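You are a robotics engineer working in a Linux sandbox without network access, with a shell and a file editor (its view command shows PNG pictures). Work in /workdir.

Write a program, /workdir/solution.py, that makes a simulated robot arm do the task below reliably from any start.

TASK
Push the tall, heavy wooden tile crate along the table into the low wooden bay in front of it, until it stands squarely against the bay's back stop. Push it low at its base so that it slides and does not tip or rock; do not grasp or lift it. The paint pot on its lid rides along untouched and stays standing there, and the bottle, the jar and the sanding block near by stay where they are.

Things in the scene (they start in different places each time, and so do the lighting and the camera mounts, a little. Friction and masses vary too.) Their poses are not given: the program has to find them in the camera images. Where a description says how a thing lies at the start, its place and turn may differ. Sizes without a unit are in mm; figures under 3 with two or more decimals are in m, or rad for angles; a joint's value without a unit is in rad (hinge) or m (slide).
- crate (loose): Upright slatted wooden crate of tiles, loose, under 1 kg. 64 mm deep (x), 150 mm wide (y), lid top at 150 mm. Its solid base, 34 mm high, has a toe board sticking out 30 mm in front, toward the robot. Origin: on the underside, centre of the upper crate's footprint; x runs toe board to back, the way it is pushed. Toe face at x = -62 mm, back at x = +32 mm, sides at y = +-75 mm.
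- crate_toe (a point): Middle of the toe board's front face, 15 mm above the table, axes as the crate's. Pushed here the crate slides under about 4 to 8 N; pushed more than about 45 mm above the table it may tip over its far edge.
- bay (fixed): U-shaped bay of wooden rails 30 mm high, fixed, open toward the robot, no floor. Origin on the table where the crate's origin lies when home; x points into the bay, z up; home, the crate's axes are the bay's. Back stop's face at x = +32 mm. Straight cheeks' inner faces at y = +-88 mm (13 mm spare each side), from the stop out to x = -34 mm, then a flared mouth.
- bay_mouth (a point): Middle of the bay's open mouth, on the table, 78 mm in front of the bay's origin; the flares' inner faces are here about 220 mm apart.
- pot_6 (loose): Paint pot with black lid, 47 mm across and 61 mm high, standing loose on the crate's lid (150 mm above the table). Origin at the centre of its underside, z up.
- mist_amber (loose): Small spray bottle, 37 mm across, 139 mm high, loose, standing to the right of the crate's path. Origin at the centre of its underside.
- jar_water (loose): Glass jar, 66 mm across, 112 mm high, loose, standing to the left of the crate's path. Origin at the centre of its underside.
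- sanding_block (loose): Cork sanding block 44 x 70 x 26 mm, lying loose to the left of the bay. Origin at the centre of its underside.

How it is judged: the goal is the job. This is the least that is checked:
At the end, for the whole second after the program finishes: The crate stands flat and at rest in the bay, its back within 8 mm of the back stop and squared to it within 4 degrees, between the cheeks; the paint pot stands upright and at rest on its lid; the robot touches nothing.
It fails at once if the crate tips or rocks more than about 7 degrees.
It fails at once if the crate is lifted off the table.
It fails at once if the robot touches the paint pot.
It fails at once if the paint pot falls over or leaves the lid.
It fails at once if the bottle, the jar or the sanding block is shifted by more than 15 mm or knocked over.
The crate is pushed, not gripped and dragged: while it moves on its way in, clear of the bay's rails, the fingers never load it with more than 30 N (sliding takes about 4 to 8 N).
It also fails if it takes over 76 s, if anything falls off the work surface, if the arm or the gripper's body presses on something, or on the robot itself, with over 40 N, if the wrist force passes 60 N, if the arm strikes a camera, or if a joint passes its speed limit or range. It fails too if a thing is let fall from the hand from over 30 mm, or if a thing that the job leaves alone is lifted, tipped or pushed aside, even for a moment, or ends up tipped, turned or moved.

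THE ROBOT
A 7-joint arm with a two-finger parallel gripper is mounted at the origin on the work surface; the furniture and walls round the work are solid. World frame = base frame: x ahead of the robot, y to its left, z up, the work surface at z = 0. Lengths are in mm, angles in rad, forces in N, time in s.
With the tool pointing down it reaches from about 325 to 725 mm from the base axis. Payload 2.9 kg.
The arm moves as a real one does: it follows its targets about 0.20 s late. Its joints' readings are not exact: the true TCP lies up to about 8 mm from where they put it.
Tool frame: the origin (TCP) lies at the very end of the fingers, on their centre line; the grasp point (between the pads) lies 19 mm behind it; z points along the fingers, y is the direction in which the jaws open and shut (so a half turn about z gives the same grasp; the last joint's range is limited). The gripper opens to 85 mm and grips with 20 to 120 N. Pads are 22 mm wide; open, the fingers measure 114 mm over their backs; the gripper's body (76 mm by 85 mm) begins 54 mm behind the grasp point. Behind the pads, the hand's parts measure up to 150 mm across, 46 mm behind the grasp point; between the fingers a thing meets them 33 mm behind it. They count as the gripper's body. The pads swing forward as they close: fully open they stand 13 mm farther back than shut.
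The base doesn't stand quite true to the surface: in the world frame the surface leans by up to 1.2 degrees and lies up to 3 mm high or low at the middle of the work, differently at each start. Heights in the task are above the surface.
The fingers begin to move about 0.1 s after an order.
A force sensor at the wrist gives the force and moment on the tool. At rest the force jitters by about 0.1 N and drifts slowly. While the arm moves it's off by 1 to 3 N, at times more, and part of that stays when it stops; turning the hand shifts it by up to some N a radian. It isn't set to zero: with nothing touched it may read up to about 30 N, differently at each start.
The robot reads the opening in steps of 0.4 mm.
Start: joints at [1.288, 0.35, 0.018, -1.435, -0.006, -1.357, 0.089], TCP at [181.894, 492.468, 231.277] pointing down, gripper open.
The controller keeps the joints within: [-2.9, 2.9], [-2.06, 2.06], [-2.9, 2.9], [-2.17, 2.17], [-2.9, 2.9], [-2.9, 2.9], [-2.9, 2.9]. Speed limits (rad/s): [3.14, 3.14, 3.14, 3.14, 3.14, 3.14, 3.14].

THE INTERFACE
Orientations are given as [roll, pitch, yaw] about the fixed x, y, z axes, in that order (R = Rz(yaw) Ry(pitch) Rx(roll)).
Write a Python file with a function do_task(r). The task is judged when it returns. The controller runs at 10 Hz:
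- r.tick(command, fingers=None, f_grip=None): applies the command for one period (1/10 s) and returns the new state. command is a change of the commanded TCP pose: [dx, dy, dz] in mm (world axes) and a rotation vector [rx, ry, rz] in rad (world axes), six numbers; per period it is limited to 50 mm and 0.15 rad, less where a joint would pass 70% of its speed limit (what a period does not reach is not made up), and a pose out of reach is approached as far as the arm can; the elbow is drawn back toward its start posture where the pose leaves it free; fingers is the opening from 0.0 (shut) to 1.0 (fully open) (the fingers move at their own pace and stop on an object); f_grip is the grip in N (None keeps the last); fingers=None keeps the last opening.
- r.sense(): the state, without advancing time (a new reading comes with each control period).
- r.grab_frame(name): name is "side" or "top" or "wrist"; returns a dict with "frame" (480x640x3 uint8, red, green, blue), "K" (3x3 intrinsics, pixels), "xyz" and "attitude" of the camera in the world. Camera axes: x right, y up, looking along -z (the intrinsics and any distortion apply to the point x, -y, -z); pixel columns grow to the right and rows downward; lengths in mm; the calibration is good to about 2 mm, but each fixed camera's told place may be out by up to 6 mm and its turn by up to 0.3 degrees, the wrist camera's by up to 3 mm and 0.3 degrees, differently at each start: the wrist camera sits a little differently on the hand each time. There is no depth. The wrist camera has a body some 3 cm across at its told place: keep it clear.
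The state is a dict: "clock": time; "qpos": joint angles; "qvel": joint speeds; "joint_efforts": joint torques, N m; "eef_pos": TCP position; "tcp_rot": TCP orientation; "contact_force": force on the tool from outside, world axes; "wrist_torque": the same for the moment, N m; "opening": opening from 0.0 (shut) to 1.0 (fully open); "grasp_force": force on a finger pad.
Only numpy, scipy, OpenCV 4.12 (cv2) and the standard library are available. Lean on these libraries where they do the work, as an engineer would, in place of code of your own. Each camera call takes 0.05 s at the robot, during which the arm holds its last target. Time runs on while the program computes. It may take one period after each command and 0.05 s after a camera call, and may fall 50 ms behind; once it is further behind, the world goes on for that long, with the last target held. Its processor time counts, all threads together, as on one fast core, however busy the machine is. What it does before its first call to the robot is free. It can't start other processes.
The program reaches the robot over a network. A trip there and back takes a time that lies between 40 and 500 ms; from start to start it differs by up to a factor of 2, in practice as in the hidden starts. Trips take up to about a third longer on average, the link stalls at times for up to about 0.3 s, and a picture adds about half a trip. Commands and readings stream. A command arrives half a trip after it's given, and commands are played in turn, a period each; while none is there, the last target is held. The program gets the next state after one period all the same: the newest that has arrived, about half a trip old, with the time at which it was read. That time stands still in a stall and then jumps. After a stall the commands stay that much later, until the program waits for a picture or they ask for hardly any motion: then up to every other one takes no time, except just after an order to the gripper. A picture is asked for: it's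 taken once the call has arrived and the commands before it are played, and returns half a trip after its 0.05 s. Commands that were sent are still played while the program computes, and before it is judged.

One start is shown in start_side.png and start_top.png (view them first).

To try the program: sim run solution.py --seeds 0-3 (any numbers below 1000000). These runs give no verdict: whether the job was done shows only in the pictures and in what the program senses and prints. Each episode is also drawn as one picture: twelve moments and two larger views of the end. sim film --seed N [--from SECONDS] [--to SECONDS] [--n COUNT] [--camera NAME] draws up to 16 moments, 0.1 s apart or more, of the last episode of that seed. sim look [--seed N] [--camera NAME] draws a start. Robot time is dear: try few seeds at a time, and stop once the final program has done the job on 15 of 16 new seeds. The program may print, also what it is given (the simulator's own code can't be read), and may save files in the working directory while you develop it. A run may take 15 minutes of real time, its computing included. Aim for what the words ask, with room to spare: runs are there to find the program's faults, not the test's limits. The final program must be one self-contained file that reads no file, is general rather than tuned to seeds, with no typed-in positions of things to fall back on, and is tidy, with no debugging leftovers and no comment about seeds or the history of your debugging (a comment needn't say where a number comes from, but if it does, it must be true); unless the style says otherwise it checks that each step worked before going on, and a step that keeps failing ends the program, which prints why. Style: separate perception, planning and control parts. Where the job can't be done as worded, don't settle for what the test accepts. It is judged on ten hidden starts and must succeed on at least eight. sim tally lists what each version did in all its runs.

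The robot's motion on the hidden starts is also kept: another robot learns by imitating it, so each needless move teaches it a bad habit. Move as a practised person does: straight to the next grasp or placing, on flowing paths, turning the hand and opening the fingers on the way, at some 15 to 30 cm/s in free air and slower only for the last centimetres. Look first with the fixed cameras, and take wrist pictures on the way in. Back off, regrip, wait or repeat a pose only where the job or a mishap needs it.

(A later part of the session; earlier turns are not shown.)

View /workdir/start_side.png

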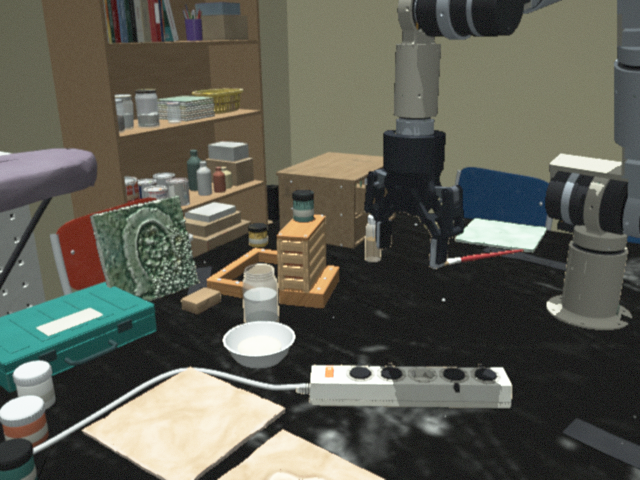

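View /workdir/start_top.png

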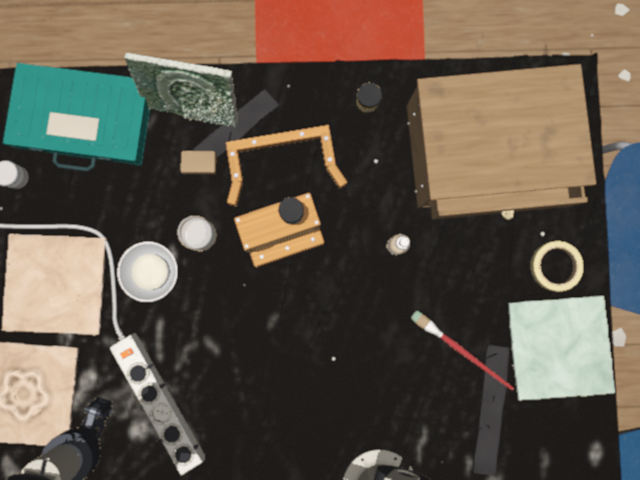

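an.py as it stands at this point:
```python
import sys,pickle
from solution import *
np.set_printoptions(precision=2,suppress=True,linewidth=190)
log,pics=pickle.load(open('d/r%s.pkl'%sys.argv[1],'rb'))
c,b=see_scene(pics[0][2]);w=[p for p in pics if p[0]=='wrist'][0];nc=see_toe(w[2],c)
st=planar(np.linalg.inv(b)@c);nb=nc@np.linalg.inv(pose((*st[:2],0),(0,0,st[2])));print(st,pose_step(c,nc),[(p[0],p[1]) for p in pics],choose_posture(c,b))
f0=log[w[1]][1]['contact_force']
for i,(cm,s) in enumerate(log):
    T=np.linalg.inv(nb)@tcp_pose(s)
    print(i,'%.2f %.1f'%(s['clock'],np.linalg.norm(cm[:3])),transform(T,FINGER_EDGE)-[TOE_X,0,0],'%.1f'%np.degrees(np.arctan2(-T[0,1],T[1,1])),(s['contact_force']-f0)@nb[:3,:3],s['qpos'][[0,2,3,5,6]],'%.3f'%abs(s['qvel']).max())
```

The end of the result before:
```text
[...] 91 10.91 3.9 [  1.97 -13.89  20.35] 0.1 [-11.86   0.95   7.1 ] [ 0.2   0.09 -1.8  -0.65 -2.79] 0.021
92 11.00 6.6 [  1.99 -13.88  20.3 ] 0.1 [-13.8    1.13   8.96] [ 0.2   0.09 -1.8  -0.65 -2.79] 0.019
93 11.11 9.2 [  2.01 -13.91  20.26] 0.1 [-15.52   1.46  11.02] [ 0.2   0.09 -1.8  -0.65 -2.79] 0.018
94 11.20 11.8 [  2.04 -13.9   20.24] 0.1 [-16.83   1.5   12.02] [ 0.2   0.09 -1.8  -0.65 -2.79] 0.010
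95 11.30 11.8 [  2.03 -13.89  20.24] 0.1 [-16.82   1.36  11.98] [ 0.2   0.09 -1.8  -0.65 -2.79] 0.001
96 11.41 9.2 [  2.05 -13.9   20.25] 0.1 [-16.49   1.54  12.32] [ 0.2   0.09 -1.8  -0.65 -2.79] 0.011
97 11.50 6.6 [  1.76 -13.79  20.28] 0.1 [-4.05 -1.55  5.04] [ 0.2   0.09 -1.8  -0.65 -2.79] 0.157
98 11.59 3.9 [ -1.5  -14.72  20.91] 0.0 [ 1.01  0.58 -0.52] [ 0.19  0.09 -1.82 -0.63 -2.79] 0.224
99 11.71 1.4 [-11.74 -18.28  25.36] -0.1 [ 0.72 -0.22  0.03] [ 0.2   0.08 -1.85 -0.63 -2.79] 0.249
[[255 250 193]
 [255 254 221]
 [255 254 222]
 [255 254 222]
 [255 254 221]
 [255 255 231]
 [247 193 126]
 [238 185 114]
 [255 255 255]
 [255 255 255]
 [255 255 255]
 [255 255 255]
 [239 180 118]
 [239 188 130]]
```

```bash
cd /workdir; python3 an.py 40420 | sed -n '1p;18,200p'; python3 an.py 41254 | sed -n '1p;32,200p'; sim film --seed 31 --from 6.6 --to 11.6 --n 6 --camera side; sim tally
```

```text
[-139.6    13.72   -0.18] [-4.23 -6.98 -4.03  0.    0.   -0.  ] [('top', 1), ('wrist', 21), ('top', 85)] (-1, 0.0)
16 1.88 25.6 [-254.74  118.24  222.36] -41.3 [-0.02 -0.13  1.25] [ 0.93 -0.09 -1.8  -1.17 -1.52] 1.648
17 1.98 20.9 [-236.96   97.89  216.37] -34.4 [-1.58  1.08 -1.09] [ 0.89 -0.11 -1.82 -1.14 -1.7 ] 1.670
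18 2.08 14.9 [-220.66   82.19  211.73] -28.6 [ 1.13  0.24 -0.84] [ 0.85 -0.12 -1.83 -1.11 -1.85] 1.651
19 2.17 8.8 [-203.33   66.27  203.74] -22.6 [ 0.56  1.54 -0.11] [ 0.8  -0.13 -1.84 -1.07 -2.01] 1.490
20 2.27 3.2 [-188.22   52.81  194.35] -17.9 [ 1.18 -0.09  0.01] [ 0.76 -0.14 -1.85 -1.03 -2.14] 1.175
21 2.63 0.0 [-166.42   38.82  173.72] -10.1 [0. 0. 0.] [ 0.7  -0.14 -1.86 -0.96 -2.34] 0.108
22 2.73 0.0 [-165.59   38.41  171.57] -9.9 [ 0.32  0.62 -0.57] [ 0.69 -0.14 -1.86 -0.96 -2.35] 0.036
23 2.83 0.0 [-165.48   38.78  170.2 ] -9.9 [-0.33  0.75 -0.33] [ 0.69 -0.14 -1.86 -0.96 -2.35] 0.017
24 2.94 0.0 [-165.47   39.    169.36] -9.9 [-0.17  0.57 -0.31] [ 0.69 -0.14 -1.86 -0.95 -2.35] 0.010
25 3.03 3.3 [-165.5    39.16  168.98] -9.8 [-0.07  0.4  -0.03] [ 0.69 -0.14 -1.86 -0.95 -2.35] 0.007
26 3.13 8.3 [-165.57   39.34  168.73] -9.8 [-0.09  0.45  0.01] [ 0.69 -0.14 -1.86 -0.95 -2.35] 0.010
27 3.23 14.5 [-165.65   39.68  167.77] -9.8 [ 0.04 -0.24  0.09] [ 0.69 -0.13 -1.87 -0.95 -2.35] 0.054
28 3.33 20.3 [-165.97   40.18  164.18] -9.7 [0.37 0.02 0.55] [ 0.69 -0.13 -1.87 -0.94 -2.35] 0.149
29 3.44 25.1 [-166.2    40.    155.35] -9.7 [-0.25  0.84  1.22] [ 0.69 -0.13 -1.89 -0.92 -2.35] 0.293
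30 3.53 25.3 [-166.34   38.98  142.93] -9.8 [1.36 1.07 0.85] [ 0.69 -0.13 -1.9  -0.88 -2.35] 0.432
31 3.64 20.9 [-166.61   37.75  122.62] -9.8 [-0.33 -0.8   1.19] [ 0.68 -0.13 -1.93 -0.83 -2.35] 0.575
32 3.73 15.5 [-166.91   36.35  101.93] -9.9 [-0.49 -0.4  -0.05] [ 0.68 -0.13 -1.96 -0.77 -2.35] 0.635
33 3.84 11.6 [-167.2    34.41   77.01] -9.9 [-0.78  0.54  0.95] [ 0.68 -0.13 -1.98 -0.7  -2.35] 0.595
34 3.93 8.5 [-167.04   32.93   58.35] -10.0 [0.75 1.08 0.17] [ 0.67 -0.13 -2.   -0.65 -2.35] 0.502
35 4.03 6.0 [-165.77   31.36   41.91] -10.0 [ 1.21  0.17 -1.03] [ 0.67 -0.13 -2.01 -0.61 -2.35] 0.374
36 4.14 4.1 [-162.55   29.68   29.03] -10.1 [-0.5   0.92 -0.21] [ 0.66 -0.13 -2.01 -0.58 -2.36] 0.238
37 4.23 3.0 [-160.62   26.56   21.16] -10.2 [-0.76  0.38 -0.5 ] [ 0.65 -0.13 -2.01 -0.56 -2.36] 0.171
38 4.34 3.0 [-155.12   25.04   17.29] -10.2 [ 0.41  0.54 -0.23] [ 0.64 -0.13 -2.   -0.56 -2.37] 0.113
39 4.43 3.1 [-150.2    24.77   16.45] -10.3 [-0.21  0.38 -0.22] [ 0.63 -0.12 -1.99 -0.55 -2.38] 0.097
40 4.53 4.0 [-145.75   24.65   16.19] -10.3 [-0.81  0.6   0.17] [ 0.62 -0.12 -1.99 -0.55 -2.39] 0.083
41 4.63 5.2 [-141.67   24.63   16.2 ] -10.3 [-0.23  0.43  0.41] [ 0.62 -0.12 -1.98 -0.55 -2.39] 0.077
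42 4.74 6.3 [-139.13   24.1    16.01] -10.3 [-4.89  1.27  5.09] [ 0.61 -0.12 -1.97 -0.56 -2.4 ] 0.070
43 4.84 6.9 [-135.18   23.09   16.05] -10.2 [-3.31  2.37  2.81] [ 0.6  -0.12 -1.96 -0.56 -2.41] 0.152
44 4.93 6.9 [-130.64   21.58   16.03] -9.8 [-4.13  1.46  2.72] [ 0.59 -0.11 -1.95 -0.57 -2.42] 0.185
45 5.03 6.9 [-124.83   19.56   16.02] -9.1 [-4.16  1.45  1.89] [ 0.57 -0.11 -1.94 -0.57 -2.44] 0.236
46 5.14 6.9 [-118.02   17.27   15.98] -8.4 [-3.92  0.78  2.32] [ 0.55 -0.1  -1.93 -0.58 -2.47] 0.238
47 5.23 6.9 [-112.09   15.41   15.94] -7.7 [-3.17  1.42  1.79] [ 0.54 -0.09 -1.91 -0.58 -2.49] 0.235
48 5.34 6.9 [-104.99   13.38   15.93] -7.0 [-3.4   1.24  1.82] [ 0.52 -0.09 -1.9  -0.59 -2.52] 0.225
49 5.44 6.9 [-98.41  11.68  15.91] -6.4 [-3.67  1.3   2.21] [ 0.5  -0.08 -1.88 -0.59 -2.54] 0.217
50 5.53 6.9 [-92.35  10.25  15.87] -5.8 [-4.13  1.18  1.93] [ 0.49 -0.07 -1.87 -0.6  -2.56] 0.209
51 5.63 6.9 [-85.72   8.79  15.85] -5.2 [-3.51  1.17  1.76] [ 0.47 -0.07 -1.85 -0.6  -2.58] 0.202
52 5.73 6.9 [-79.07   7.45  15.83] -4.6 [-2.75  0.34  1.75] [ 0.46 -0.06 -1.84 -0.61 -2.6 ] 0.196
53 5.83 6.9 [-72.31   6.09  15.83] -3.9 [-2.81  1.34  1.03] [ 0.44 -0.05 -1.82 -0.62 -2.62] 0.192
54 5.94 6.9 [-64.88   4.59  15.82] -3.2 [-3.23  0.22  0.1 ] [ 0.43 -0.05 -1.8  -0.63 -2.64] 0.186
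55 6.04 6.9 [-58.08   3.31  15.81] -2.6 [-3.14  1.43  0.3 ] [ 0.41 -0.04 -1.79 -0.63 -2.66] 0.180
56 6.14 6.9 [-51.28   2.13  15.8 ] -2.0 [-2.99  0.67 -0.78] [ 0.4  -0.03 -1.77 -0.64 -2.67] 0.177
57 6.23 6.7 [-45.03   1.16  15.81] -1.5 [-2.6   0.47 -1.05] [ 0.39 -0.03 -1.75 -0.65 -2.69] 0.181
58 6.33 5.7 [-38.2    0.28  15.82] -0.9 [-2.43  0.96 -1.55] [ 0.37 -0.02 -1.73 -0.66 -2.7 ] 0.188
59 6.43 4.6 [-31.38  -0.43  15.83] -0.5 [-1.97  0.54 -1.92] [ 0.36 -0.01 -1.72 -0.67 -2.72] 0.191
60 6.53 3.4 [-24.83  -0.86  15.85] -0.3 [-0.9   0.06 -2.08] [ 0.35 -0.01 -1.7  -0.68 -2.73] 0.182
61 6.63 2.2 [-19.04  -1.04  15.86] -0.2 [-2.61 -0.05 -2.43] [ 0.35 -0.   -1.68 -0.68 -2.73] 0.161
62 6.73 1.1 [-14.23  -1.04  15.92] -0.1 [-1.3   0.65 -2.67] [ 0.34 -0.   -1.66 -0.69 -2.73] 0.129
63 6.83 0.6 [-10.55  -1.    15.96] -0.1 [-1.56  0.48 -2.01] [ 0.34  0.   -1.65 -0.7  -2.74] 0.098
64 6.93 0.6 [-8.   -0.96 15.99] -0.1 [-1.92  0.44 -1.81] [ 0.34  0.   -1.65 -0.7  -2.74] 0.061
65 7.03 0.6 [-6.46 -0.93 16.01] -0.1 [-2.14  0.63 -2.34] [ 0.33  0.   -1.64 -0.7  -2.74] 0.038
66 7.14 0.6 [-5.4  -0.9  16.04] -0.1 [-1.66  0.42 -2.04] [ 0.33  0.   -1.64 -0.7  -2.74] 0.025
67 7.24 0.6 [-4.65 -0.87 16.06] -0.1 [-2.19  0.23 -2.1 ] [ 0.33  0.   -1.63 -0.71 -2.74] 0.022
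68 7.34 0.6 [-4.   -0.88 16.07] -0.1 [-2.72  0.52 -2.35] [ 0.33  0.   -1.63 -0.71 -2.74] 0.021
69 7.43 0.6 [-3.4  -0.86 16.08] -0.1 [-2.24  0.32 -2.22] [ 0.33  0.   -1.63 -0.71 -2.74] 0.019
70 7.53 0.6 [-2.8  -0.87 16.07] -0.1 [-2.08  0.42 -2.18] [ 0.33  0.   -1.63 -0.71 -2.74] 0.019
71 7.63 0.6 [-2.19 -0.87 16.09] -0.1 [-2.16  0.43 -2.42] [ 0.33  0.01 -1.63 -0.71 -2.74] 0.019
72 7.73 0.6 [-2.   -0.79 15.99] -0.1 [-4.03  0.75 -1.2 ] [ 0.33  0.01 -1.63 -0.71 -2.74] 0.016
73 7.83 0.6 [-1.93 -0.79 15.91] -0.1 [-6.39  0.38  0.9 ] [ 0.33  0.01 -1.62 -0.71 -2.74] 0.019
74 7.93 0.6 [-1.87 -0.79 15.86] -0.1 [-8.42  0.38  2.76] [ 0.33  0.01 -1.62 -0.71 -2.74] 0.022
75 8.04 1.3 [-1.83 -0.75 15.81] -0.1 [-10.3    0.5    4.68] [ 0.33  0.01 -1.62 -0.72 -2.74] 0.021
76 8.13 3.9 [-1.8  -0.76 15.78] -0.1 [-12.07   0.28   6.31] [ 0.33  0.01 -1.62 -0.72 -2.74] 0.017
77 8.24 6.6 [-1.78 -0.78 15.78] -0.1 [-12.25   0.29   6.35] [ 0.33  0.01 -1.62 -0.72 -2.74] 0.003
78 8.34 9.2 [-1.8  -0.76 15.78] -0.1 [-12.27   0.22   6.34] [ 0.33  0.01 -1.62 -0.72 -2.74] 0.002
79 8.43 11.8 [-2.13 -0.62 15.39] -0.0 [-1.28 -0.51  1.44] [ 0.33  0.01 -1.62 -0.71 -2.74] 0.153
80 8.53 11.8 [-6.91 -1.64 15.85] -0.0 [ 0.94  0.81 -0.21] [ 0.33  0.   -1.64 -0.7  -2.74] 0.230
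81 8.63 9.2 [-15.25  -2.82  19.69] 0.0 [ 0.53 -0.1  -0.87] [ 0.34 -0.   -1.67 -0.7  -2.74] 0.254
82 8.74 6.6 [-24.73  -1.57  27.17] 0.0 [ 0.65  0.44 -1.16] [ 0.35 -0.01 -1.69 -0.7  -2.73] 0.261
83 8.83 3.9 [-30.99   0.94  35.02] 0.2 [-0.99  0.5   0.19] [ 0.36 -0.01 -1.71 -0.7  -2.73] 0.234
84 8.93 1.4 [-36.26   0.19  42.83] 0.1 [-0.62  0.67 -0.24] [ 0.37 -0.01 -1.72 -0.71 -2.73] 0.180
[-146.85  -25.75    0.19] [-1.8   2.05 -0.48  0.   -0.   -0.01] [('top', 1), ('wrist', 35), ('top', 98)] (1, 0.0)
30 3.38 18.6 [-228.45   30.27  212.4 ] 54.2 [0.36 0.84 0.52] [ 0.81 -0.52 -1.98 -1.05  2.35] 0.702
31 3.48 18.2 [-220.78   13.3   207.76] 46.8 [ 0.82 -0.38  0.34] [ 0.78 -0.54 -1.97 -1.04  2.42] 0.685
32 3.58 14.0 [-213.31   -2.02  202.77] 39.9 [ 1.59 -0.64  1.46] [ 0.74 -0.56 -1.96 -1.02  2.48] 0.681
33 3.68 7.7 [-203.8   -19.16  195.53] 31.8 [0.88 0.51 0.64] [ 0.7  -0.57 -1.94 -1.    2.56] 0.682
34 3.78 3.7 [-194.66  -31.85  187.41] 24.9 [1.2  0.37 2.31] [ 0.67 -0.58 -1.93 -0.99  2.62] 0.650
35 4.15 3.3 [-175.97  -45.82  167.2 ] 12.7 [0. 0. 0.] [ 0.61 -0.58 -1.91 -0.94  2.76] 0.091
36 4.26 8.8 [-174.74  -46.53  166.21] 12.2 [-0.04  0.47  0.5 ] [ 0.61 -0.58 -1.91 -0.94  2.77] 0.030
37 4.36 14.9 [-173.86  -46.86  165.23] 12.0 [-0.28  0.91  0.52] [ 0.61 -0.58 -1.91 -0.93  2.77] 0.059
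38 4.46 21.0 [-171.26  -47.57  163.28] 11.8 [0.64 0.56 1.03] [ 0.61 -0.58 -1.91 -0.92  2.77] 0.178
39 4.56 25.7 [-171.33  -48.38  155.08] 11.7 [0.91 2.13 2.04] [ 0.6  -0.58 -1.92 -0.9   2.75] 0.282
40 4.65 24.7 [-171.74  -47.56  142.18] 11.7 [-0.03  1.79  0.67] [ 0.59 -0.57 -1.93 -0.87  2.74] 0.417
41 4.76 19.1 [-171.5   -46.66  121.69] 11.7 [0.25 0.67 1.21] [ 0.57 -0.55 -1.96 -0.82  2.71] 0.554
42 4.86 14.1 [-171.28  -45.74   98.99] 11.7 [-0.22  0.73  0.31] [ 0.54 -0.53 -1.98 -0.76  2.68] 0.596
43 4.96 10.5 [-171.01  -45.01   76.42] 11.7 [-0.95  1.15 -0.52] [ 0.51 -0.5  -2.01 -0.7   2.65] 0.534
44 5.06 7.5 [-170.16  -44.46   57.07] 11.6 [-0.55 -0.22  1.43] [ 0.49 -0.48 -2.02 -0.65  2.62] 0.423
45 5.16 5.2 [-168.02  -43.83   42.02] 11.5 [ 1.04  1.04 -0.44] [ 0.46 -0.46 -2.03 -0.62  2.6 ] 0.291
46 5.26 3.5 [-165.7   -42.66   30.91] 11.4 [0.14 1.04 0.9 ] [ 0.45 -0.44 -2.03 -0.59  2.59] 0.224
47 5.36 3.0 [-163.89  -41.23   23.64] 11.3 [-0.94 -0.24  0.12] [ 0.44 -0.43 -2.02 -0.58  2.58] 0.149
48 5.46 3.0 [-158.1   -39.98   21.34] 11.4 [-0.28  0.48  0.8 ] [ 0.44 -0.42 -2.01 -0.58  2.58] 0.111
49 5.56 3.5 [-153.26  -39.07   20.52] 11.4 [-0.36  0.74  0.68] [ 0.43 -0.42 -2.   -0.58  2.59] 0.092
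50 5.66 4.7 [-148.91  -38.34   20.3 ] 11.3 [-0.81  0.52  0.85] [ 0.43 -0.41 -1.99 -0.58  2.59] 0.084
51 5.75 5.9 [-145.75  -37.39   20.17] 11.2 [-0.76  0.84  0.75] [ 0.43 -0.41 -1.99 -0.58  2.59] 0.084
52 5.86 6.9 [-143.59  -36.72   19.79] 11.1 [-5.62  0.11  5.53] [ 0.43 -0.4  -1.98 -0.59  2.6 ] 0.084
53 5.96 7.0 [-138.64  -35.71   19.84] 11.2 [-3.83 -0.72  2.95] [ 0.42 -0.4  -1.97 -0.59  2.61] 0.132
54 6.06 7.0 [-132.98  -34.13   19.85] 11.2 [-4.02 -0.81  2.63] [ 0.42 -0.39 -1.95 -0.6   2.62] 0.147
55 6.16 7.0 [-126.67  -32.24   19.88] 11.1 [-3.65  0.03  3.38] [ 0.42 -0.39 -1.94 -0.61  2.63] 0.160
56 6.26 7.0 [-120.13  -30.16   19.9 ] 10.9 [-3.04  0.02  2.78] [ 0.42 -0.38 -1.92 -0.61  2.65] 0.168
57 6.36 7.0 [-113.5   -28.     19.92] 10.6 [-3.75 -0.23  2.71] [ 0.42 -0.38 -1.9  -0.62  2.66] 0.178
58 6.45 7.0 [-107.41  -26.01   19.93] 10.2 [-3.58 -1.05  2.42] [ 0.42 -0.37 -1.89 -0.62  2.68] 0.182
59 6.55 7.0 [-100.79  -24.02   19.94] 9.8 [-3.35 -0.54  1.19] [ 0.42 -0.37 -1.87 -0.63  2.7 ] 0.183
60 6.66 7.0 [-93.62 -22.48  19.97] 9.3 [-3.62  0.57  2.48] [ 0.42 -0.36 -1.85 -0.64  2.72] 0.182
61 6.76 7.0 [-87.   -20.69  19.97] 8.7 [-3.62  0.51  2.24] [ 0.42 -0.36 -1.83 -0.64  2.74] 0.217
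62 6.85 7.0 [-80.77 -18.3   19.97] 7.9 [-3.54 -1.36  2.85] [ 0.42 -0.36 -1.81 -0.65  2.76] 0.200
63 6.96 7.0 [-73.23 -14.46  19.85] 7.3 [-4.19 -1.24  4.26] [ 0.43 -0.37 -1.79 -0.66  2.78] 0.201
64 7.06 7.0 [-67.   -12.08  19.83] 6.7 [-3.81 -0.14  4.89] [ 0.44 -0.37 -1.77 -0.67  2.8 ] 0.205
65 7.16 7.0 [-60.52  -9.97  19.86] 5.8 [-3.25 -0.22  4.04] [ 0.45 -0.38 -1.75 -0.68  2.82] 0.221
66 7.26 7.0 [-53.96  -7.76  19.9 ] 4.8 [-3.72  0.16  3.98] [ 0.46 -0.4  -1.73 -0.69  2.83] 0.234
67 7.36 7.0 [-47.38  -5.63  19.93] 3.8 [-4.44  0.26  4.42] [ 0.48 -0.42 -1.7  -0.7   2.84] 0.251
68 7.45 6.6 [-41.31  -3.77  19.92] 2.9 [-3.69  0.28  4.41] [ 0.49 -0.44 -1.68 -0.72  2.85] 0.260
69 7.56 5.4 [-34.09  -1.72  19.87] 1.8 [-4.28 -0.28  4.53] [ 0.51 -0.46 -1.65 -0.73  2.86] 0.262
70 7.66 4.2 [-27.35  -0.26  19.83] 1.0 [-3.47  0.52  4.25] [ 0.52 -0.48 -1.63 -0.75  2.87] 0.247
71 7.75 3.0 [-21.46   0.54  19.85] 0.6 [-4.13  0.79  4.62] [ 0.52 -0.49 -1.61 -0.76  2.87] 0.215
72 7.86 1.8 [-15.45   0.91  19.9 ] 0.4 [-3.85  1.25  3.75] [ 0.52 -0.49 -1.59 -0.77  2.87] 0.171
73 7.95 0.8 [-11.36   1.52  19.92] 0.1 [-4.03  0.66  3.52] [ 0.52 -0.5  -1.57 -0.78  2.88] 0.135
74 8.06 0.6 [-7.77  2.07 19.9 ] -0.1 [-3.66  1.27  3.45] [ 0.52 -0.5  -1.56 -0.78  2.88] 0.090
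75 8.16 0.6 [-5.65  1.94 19.9 ] 0.0 [-3.56  1.31  3.74] [ 0.52 -0.5  -1.55 -0.79  2.88] 0.058
76 8.26 0.6 [-4.33  1.74 19.92] 0.1 [-4.24  1.42  3.27] [ 0.52 -0.5  -1.55 -0.79  2.88] 0.036
77 8.36 0.6 [-3.42  1.51 19.91] 0.2 [-3.98  1.68  3.29] [ 0.52 -0.5  -1.54 -0.79  2.88] 0.027
78 8.46 0.6 [-2.7   1.27 19.93] 0.3 [-3.74  1.46  3.04] [ 0.52 -0.5  -1.54 -0.79  2.88] 0.022
79 8.56 0.6 [-2.06  1.04 19.92] 0.4 [-3.65  1.68  2.59] [ 0.52 -0.5  -1.54 -0.79  2.87] 0.020
80 8.65 0.6 [-1.51  0.86 19.94] 0.5 [-3.72  1.67  2.59] [ 0.52 -0.5  -1.54 -0.79  2.87] 0.020
81 8.75 0.6 [-0.93  0.7  19.93] 0.5 [-3.83  1.29  2.55] [ 0.52 -0.5  -1.54 -0.79  2.87] 0.019
82 8.86 0.6 [-0.33  0.59 19.94] 0.5 [-4.09  1.43  2.93] [ 0.51 -0.5  -1.53 -0.8   2.87] 0.019
83 8.95 0.6 [ 0.27  0.58 19.94] 0.4 [-3.89  1.41  2.54] [ 0.51 -0.5  -1.53 -0.8   2.87] 0.021
84 9.06 0.6 [ 0.61  0.63 19.91] 0.3 [-5.08  1.73  3.64] [ 0.51 -0.5  -1.53 -0.8   2.87] 0.021
85 9.16 0.6 [ 0.78  0.7  19.87] 0.3 [-6.62  1.67  5.1 ] [ 0.51 -0.5  -1.53 -0.8   2.88] 0.026
86 9.25 0.6 [ 1.14  0.94 19.87] -0.0 [-7.3   1.53  5.35] [ 0.51 -0.5  -1.53 -0.8   2.88] 0.017
87 9.36 0.6 [ 1.19  0.93 19.85] -0.0 [-9.11  2.02  7.3 ] [ 0.51 -0.5  -1.52 -0.8   2.88] 0.021
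88 9.45 1.3 [ 1.22  0.94 19.82] -0.0 [-10.82   1.95   8.49] [ 0.51 -0.5  -1.52 -0.81  2.88] 0.021
89 9.55 3.9 [ 1.25  0.93 19.8 ] -0.0 [-12.22   1.63   9.97] [ 0.51 -0.5  -1.52 -0.81  2.88] 0.020
90 9.66 6.6 [ 1.25  0.94 19.81] -0.0 [-12.47   1.77   9.37] [ 0.51 -0.5  -1.52 -0.81  2.88] 0.004
91 9.76 9.2 [ 1.28  0.93 19.87] -0.0 [-12.22   1.92   8.18] [ 0.51 -0.51 -1.52 -0.81  2.88] 0.012
92 9.86 11.8 [ 0.87  0.65 19.11] -0.0 [-0.32  0.88  0.67] [ 0.52 -0.51 -1.53 -0.8   2.88] 0.157
93 9.96 11.8 [-5.01 -1.46 19.2 ] -0.1 [-0.03  0.82  0.1 ] [ 0.52 -0.51 -1.54 -0.79  2.87] 0.235
94 10.06 9.2 [-13.45  -1.37  23.22] -0.1 [-0.26  0.53  0.07] [ 0.53 -0.52 -1.57 -0.79  2.87] 0.253
95 10.16 6.6 [-21.66  -0.3   30.15] -0.0 [-1.83  0.81 -1.05] [ 0.55 -0.53 -1.59 -0.79  2.87] 0.232
96 10.25 3.9 [-26.96   0.38  37.74] -0.0 [-0.35  0.76  0.17] [ 0.56 -0.54 -1.61 -0.79  2.87] 0.194
97 10.35 1.4 [-32.36   1.21  45.42] 0.0 [-0.7  -0.04  0.97] [ 0.57 -0.55 -1.62 -0.8   2.87] 0.144
picture: /workdir/pics/part_0_31.png
version 1, probe.py: 2 runs, on seeds 1-2; peak wrist force 0 N, highest fall 0 mm, largest shift of a thing to be left alone 0 mm
version 2, probe2.py: 1 runs, on seeds 2; peak wrist force 1 N, highest fall 0 mm, largest shift of a thing to be left alone 0 mm
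version 3, dev.py: 3 runs, on seeds 2,20,31; peak wrist force 20 N, highest fall 0 mm, largest shift of a thing to be left alone 0 mm
The program as it stands hasn't run.
```

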